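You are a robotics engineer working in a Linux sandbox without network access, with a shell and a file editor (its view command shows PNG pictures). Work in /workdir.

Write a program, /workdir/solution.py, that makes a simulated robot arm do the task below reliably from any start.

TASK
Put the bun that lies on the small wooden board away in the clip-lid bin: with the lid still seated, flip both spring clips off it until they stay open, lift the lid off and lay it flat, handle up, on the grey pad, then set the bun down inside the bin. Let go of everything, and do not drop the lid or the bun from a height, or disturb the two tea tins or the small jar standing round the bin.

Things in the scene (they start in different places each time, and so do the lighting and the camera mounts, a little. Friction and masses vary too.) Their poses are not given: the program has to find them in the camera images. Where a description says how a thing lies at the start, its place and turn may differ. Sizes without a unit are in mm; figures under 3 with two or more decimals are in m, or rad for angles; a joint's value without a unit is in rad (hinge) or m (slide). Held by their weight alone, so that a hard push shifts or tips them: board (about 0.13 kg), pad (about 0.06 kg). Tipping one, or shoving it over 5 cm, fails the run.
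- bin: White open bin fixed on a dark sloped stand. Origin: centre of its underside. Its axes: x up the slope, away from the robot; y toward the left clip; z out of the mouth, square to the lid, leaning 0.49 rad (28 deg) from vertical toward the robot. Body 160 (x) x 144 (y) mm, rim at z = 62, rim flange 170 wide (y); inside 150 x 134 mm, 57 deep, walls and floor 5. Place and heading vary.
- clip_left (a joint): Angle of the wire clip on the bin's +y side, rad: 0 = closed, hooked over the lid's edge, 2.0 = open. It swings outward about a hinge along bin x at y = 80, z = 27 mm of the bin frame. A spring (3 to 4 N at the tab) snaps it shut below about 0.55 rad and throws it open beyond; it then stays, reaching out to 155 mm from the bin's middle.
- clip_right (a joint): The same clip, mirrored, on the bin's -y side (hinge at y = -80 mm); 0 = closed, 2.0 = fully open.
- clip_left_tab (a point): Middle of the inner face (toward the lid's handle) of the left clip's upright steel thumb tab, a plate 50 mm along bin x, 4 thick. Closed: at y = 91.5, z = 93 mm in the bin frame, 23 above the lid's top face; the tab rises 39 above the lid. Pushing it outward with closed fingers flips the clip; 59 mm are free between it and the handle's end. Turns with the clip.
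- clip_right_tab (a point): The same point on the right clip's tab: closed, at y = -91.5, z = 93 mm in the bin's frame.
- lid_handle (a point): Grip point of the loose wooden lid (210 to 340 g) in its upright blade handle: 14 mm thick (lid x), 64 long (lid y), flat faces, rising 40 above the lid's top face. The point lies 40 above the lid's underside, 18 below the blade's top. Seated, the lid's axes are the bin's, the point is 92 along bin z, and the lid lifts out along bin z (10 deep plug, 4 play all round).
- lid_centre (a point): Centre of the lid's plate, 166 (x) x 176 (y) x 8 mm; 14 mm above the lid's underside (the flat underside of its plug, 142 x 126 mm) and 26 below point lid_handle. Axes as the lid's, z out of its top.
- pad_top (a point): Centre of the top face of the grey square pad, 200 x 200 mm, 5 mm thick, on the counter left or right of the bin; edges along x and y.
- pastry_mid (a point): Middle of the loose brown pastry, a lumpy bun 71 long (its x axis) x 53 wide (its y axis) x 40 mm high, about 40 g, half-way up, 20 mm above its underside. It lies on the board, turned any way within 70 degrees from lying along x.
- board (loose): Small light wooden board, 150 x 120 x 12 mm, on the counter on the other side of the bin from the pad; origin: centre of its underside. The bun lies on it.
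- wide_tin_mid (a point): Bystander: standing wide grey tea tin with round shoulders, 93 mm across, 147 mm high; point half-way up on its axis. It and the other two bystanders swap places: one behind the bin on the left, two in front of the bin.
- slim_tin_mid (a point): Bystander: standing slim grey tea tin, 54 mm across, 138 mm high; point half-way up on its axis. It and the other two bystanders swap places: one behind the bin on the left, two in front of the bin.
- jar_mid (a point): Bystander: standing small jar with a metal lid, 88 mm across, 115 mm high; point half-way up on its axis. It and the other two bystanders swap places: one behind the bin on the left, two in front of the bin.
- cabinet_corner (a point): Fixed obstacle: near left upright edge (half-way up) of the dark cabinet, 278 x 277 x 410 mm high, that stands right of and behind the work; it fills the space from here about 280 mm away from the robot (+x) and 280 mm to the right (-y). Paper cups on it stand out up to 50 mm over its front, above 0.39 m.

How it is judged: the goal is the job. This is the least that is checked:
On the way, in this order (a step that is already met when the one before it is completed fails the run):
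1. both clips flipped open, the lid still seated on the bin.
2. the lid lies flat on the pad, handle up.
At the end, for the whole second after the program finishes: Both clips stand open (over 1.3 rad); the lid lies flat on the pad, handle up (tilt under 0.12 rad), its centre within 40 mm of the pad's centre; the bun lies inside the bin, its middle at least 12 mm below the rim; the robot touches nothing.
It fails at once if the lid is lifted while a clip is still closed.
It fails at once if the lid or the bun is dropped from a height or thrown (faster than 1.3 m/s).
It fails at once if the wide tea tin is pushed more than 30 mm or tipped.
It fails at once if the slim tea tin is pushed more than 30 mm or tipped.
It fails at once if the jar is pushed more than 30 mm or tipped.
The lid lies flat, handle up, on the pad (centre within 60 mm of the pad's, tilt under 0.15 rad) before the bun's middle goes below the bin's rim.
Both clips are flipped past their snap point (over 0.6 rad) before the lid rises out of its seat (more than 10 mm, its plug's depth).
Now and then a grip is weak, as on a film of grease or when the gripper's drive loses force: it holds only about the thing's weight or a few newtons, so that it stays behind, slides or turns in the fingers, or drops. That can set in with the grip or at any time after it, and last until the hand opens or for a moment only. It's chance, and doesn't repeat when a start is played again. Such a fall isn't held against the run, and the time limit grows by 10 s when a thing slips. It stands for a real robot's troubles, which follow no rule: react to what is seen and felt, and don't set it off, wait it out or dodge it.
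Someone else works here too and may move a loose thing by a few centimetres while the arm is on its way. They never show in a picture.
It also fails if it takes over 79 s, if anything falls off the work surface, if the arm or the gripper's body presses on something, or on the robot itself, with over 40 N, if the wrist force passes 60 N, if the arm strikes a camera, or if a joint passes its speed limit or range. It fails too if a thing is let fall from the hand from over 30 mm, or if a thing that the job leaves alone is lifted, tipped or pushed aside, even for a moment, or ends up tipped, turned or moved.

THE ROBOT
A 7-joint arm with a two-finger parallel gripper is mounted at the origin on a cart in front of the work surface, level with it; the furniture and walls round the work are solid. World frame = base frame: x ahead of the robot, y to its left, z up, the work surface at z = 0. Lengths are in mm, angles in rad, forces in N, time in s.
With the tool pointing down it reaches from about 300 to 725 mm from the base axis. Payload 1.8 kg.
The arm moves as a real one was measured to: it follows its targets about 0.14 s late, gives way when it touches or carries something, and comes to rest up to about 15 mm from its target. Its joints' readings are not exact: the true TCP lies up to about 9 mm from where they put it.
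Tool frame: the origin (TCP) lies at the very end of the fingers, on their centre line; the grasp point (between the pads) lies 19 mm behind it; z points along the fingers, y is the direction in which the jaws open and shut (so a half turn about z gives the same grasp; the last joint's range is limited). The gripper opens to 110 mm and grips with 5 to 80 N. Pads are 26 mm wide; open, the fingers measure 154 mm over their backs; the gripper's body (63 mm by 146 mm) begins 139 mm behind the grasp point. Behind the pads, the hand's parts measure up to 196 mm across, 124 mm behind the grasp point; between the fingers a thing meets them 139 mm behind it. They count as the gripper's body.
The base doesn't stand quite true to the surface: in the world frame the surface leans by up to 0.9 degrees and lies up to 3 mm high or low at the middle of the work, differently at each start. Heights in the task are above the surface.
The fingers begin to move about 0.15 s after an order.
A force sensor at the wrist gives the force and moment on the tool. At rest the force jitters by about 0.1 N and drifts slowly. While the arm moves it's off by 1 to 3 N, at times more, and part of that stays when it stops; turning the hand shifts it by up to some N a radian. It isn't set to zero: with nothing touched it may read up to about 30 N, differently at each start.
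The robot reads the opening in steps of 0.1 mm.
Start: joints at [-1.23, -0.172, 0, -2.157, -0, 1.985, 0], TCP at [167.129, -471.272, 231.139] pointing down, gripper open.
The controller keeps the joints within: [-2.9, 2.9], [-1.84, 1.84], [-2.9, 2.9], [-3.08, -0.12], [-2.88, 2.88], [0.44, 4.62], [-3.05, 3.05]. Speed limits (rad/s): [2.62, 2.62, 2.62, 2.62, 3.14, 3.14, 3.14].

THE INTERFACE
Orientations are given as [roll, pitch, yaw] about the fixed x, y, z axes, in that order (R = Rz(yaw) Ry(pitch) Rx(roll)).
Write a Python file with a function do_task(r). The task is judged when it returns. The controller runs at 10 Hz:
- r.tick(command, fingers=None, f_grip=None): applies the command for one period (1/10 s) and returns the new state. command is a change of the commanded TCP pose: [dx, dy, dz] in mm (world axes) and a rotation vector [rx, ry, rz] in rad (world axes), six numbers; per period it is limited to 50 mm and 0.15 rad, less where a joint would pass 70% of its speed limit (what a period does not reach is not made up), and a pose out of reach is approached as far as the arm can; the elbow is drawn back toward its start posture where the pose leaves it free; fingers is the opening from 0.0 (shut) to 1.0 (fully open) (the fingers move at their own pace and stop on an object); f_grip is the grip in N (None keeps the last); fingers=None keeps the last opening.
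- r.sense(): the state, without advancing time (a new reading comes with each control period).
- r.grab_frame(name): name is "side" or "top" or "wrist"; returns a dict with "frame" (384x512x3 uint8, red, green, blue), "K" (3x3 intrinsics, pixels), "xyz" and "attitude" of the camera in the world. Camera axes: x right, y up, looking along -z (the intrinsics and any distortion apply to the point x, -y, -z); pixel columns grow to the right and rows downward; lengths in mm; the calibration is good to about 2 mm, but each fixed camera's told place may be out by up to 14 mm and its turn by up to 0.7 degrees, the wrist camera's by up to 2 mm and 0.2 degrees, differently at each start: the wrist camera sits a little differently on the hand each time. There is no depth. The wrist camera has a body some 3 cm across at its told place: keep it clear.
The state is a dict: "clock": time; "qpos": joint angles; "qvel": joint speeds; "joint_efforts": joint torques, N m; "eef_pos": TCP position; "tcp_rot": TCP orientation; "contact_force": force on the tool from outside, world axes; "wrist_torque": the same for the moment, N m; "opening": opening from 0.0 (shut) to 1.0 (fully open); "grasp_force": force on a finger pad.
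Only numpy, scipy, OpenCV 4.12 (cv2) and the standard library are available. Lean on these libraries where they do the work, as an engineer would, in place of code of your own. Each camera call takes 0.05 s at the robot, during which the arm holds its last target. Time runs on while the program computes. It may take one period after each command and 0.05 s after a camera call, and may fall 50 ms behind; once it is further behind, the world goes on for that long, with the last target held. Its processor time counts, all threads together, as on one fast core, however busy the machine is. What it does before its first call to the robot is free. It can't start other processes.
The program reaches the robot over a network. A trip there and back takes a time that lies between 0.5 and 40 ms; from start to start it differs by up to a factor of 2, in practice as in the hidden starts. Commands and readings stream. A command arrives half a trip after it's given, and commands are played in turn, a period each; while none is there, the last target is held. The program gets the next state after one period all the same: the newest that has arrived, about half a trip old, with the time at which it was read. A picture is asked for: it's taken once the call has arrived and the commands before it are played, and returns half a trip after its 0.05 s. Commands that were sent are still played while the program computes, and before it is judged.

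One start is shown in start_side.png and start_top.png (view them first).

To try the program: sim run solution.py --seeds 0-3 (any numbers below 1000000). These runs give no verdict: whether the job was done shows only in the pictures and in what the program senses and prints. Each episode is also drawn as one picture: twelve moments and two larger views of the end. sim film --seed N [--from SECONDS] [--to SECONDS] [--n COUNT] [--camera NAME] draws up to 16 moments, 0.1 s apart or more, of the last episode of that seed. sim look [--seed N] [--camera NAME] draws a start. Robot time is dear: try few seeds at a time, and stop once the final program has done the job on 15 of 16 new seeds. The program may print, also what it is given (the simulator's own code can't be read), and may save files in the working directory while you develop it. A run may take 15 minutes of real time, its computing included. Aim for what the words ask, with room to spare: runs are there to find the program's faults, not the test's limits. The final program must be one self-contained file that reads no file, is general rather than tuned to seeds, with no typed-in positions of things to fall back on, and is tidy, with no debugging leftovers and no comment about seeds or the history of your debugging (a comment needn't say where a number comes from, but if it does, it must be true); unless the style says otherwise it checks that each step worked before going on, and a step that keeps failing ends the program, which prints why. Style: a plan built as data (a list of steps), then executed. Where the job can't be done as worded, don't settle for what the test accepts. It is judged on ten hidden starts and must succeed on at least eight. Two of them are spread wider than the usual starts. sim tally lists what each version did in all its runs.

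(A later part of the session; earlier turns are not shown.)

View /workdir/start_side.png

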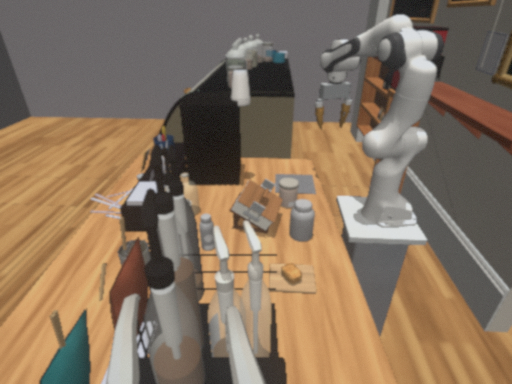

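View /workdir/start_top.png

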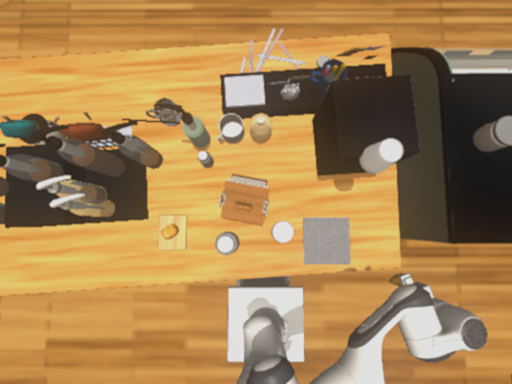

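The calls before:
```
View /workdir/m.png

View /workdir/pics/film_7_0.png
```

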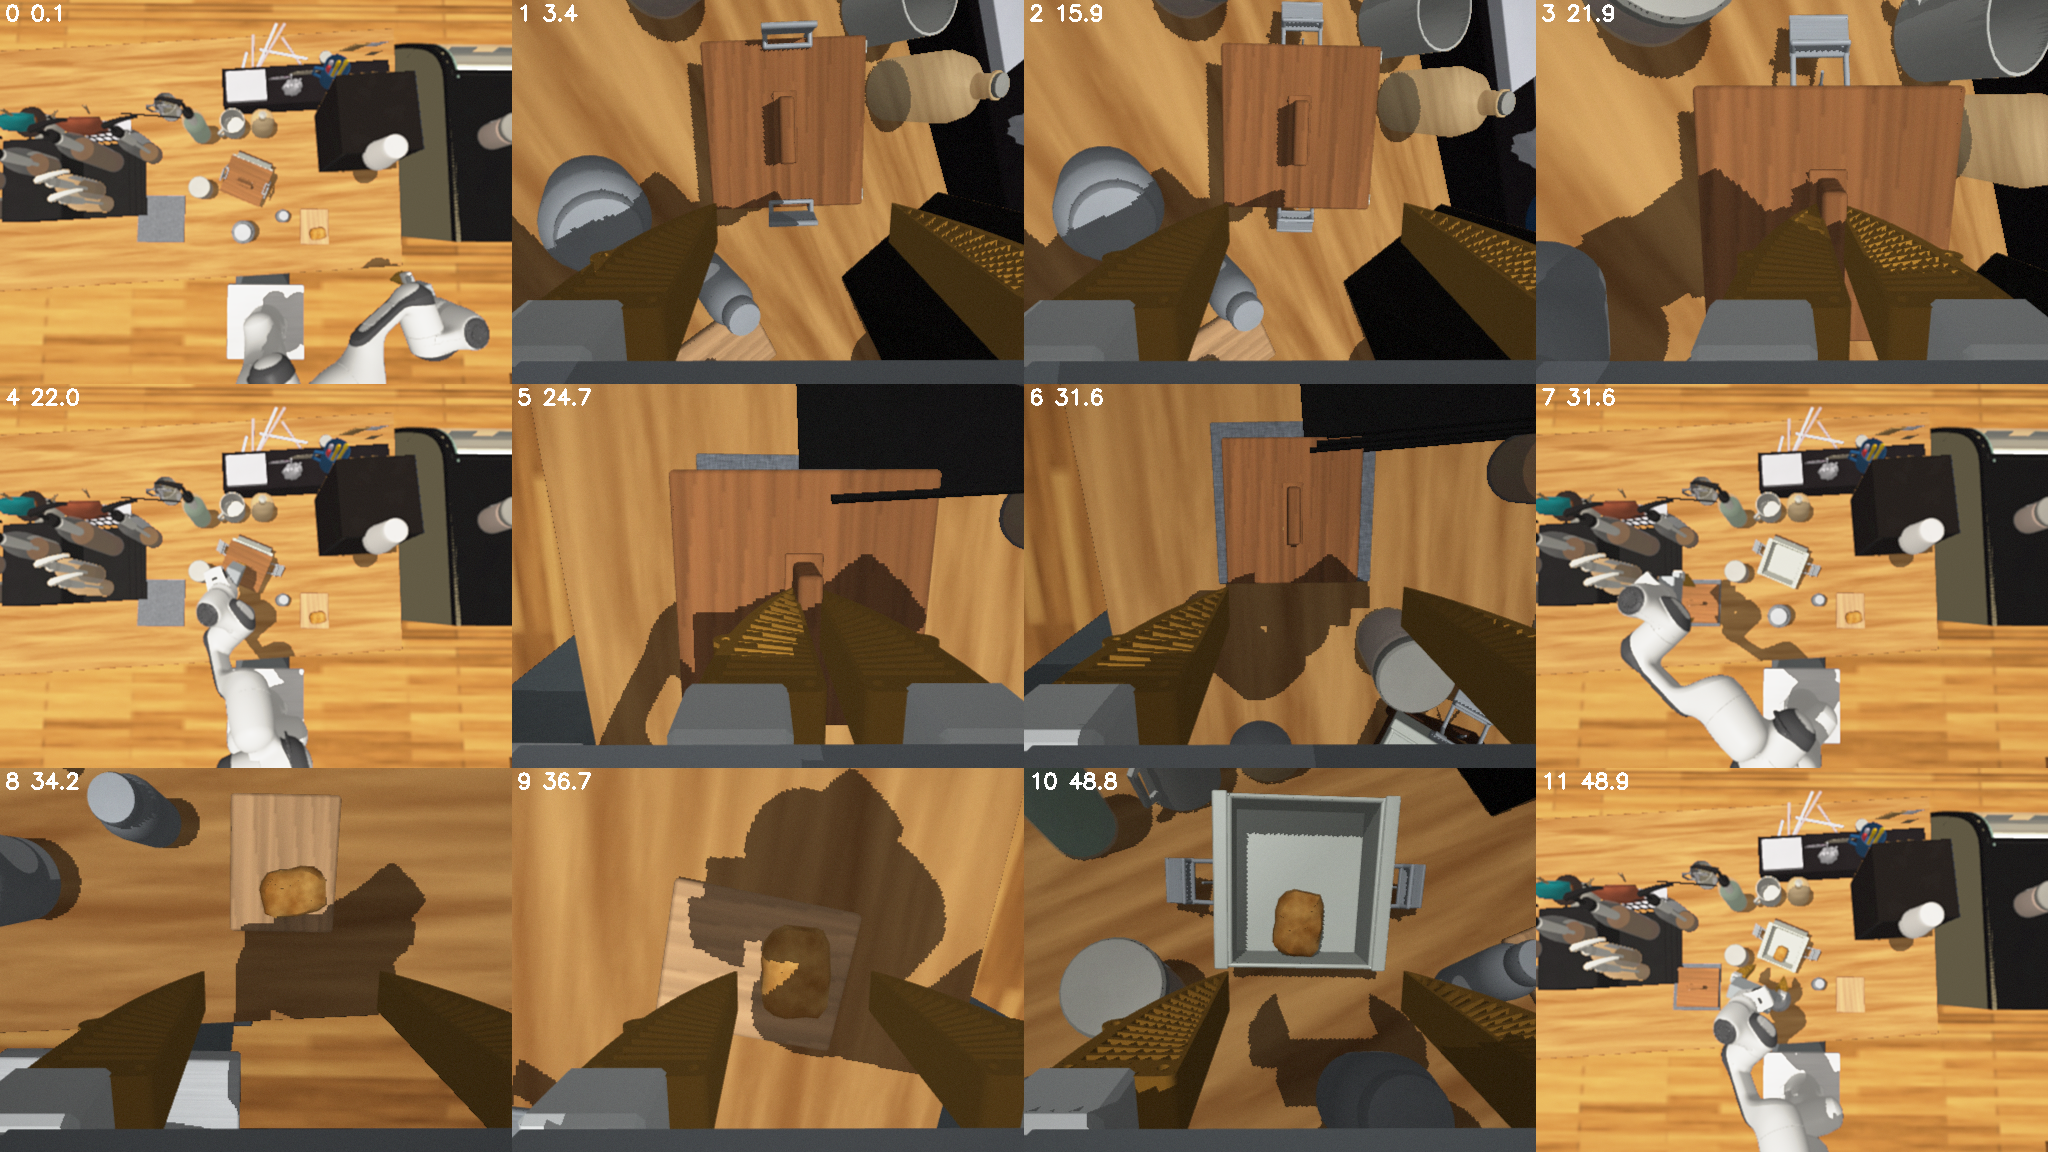

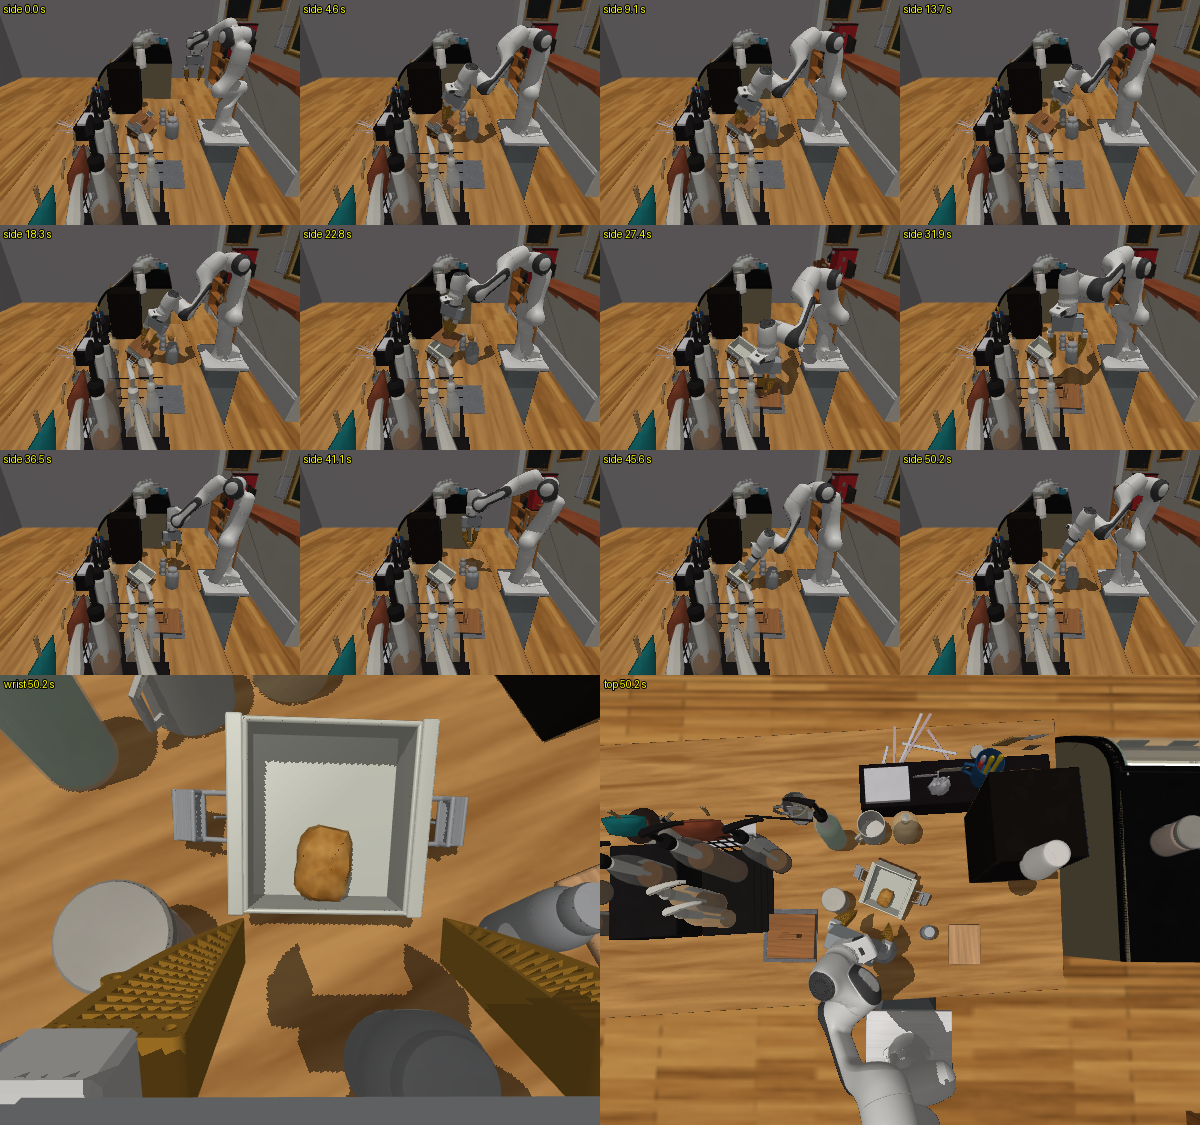

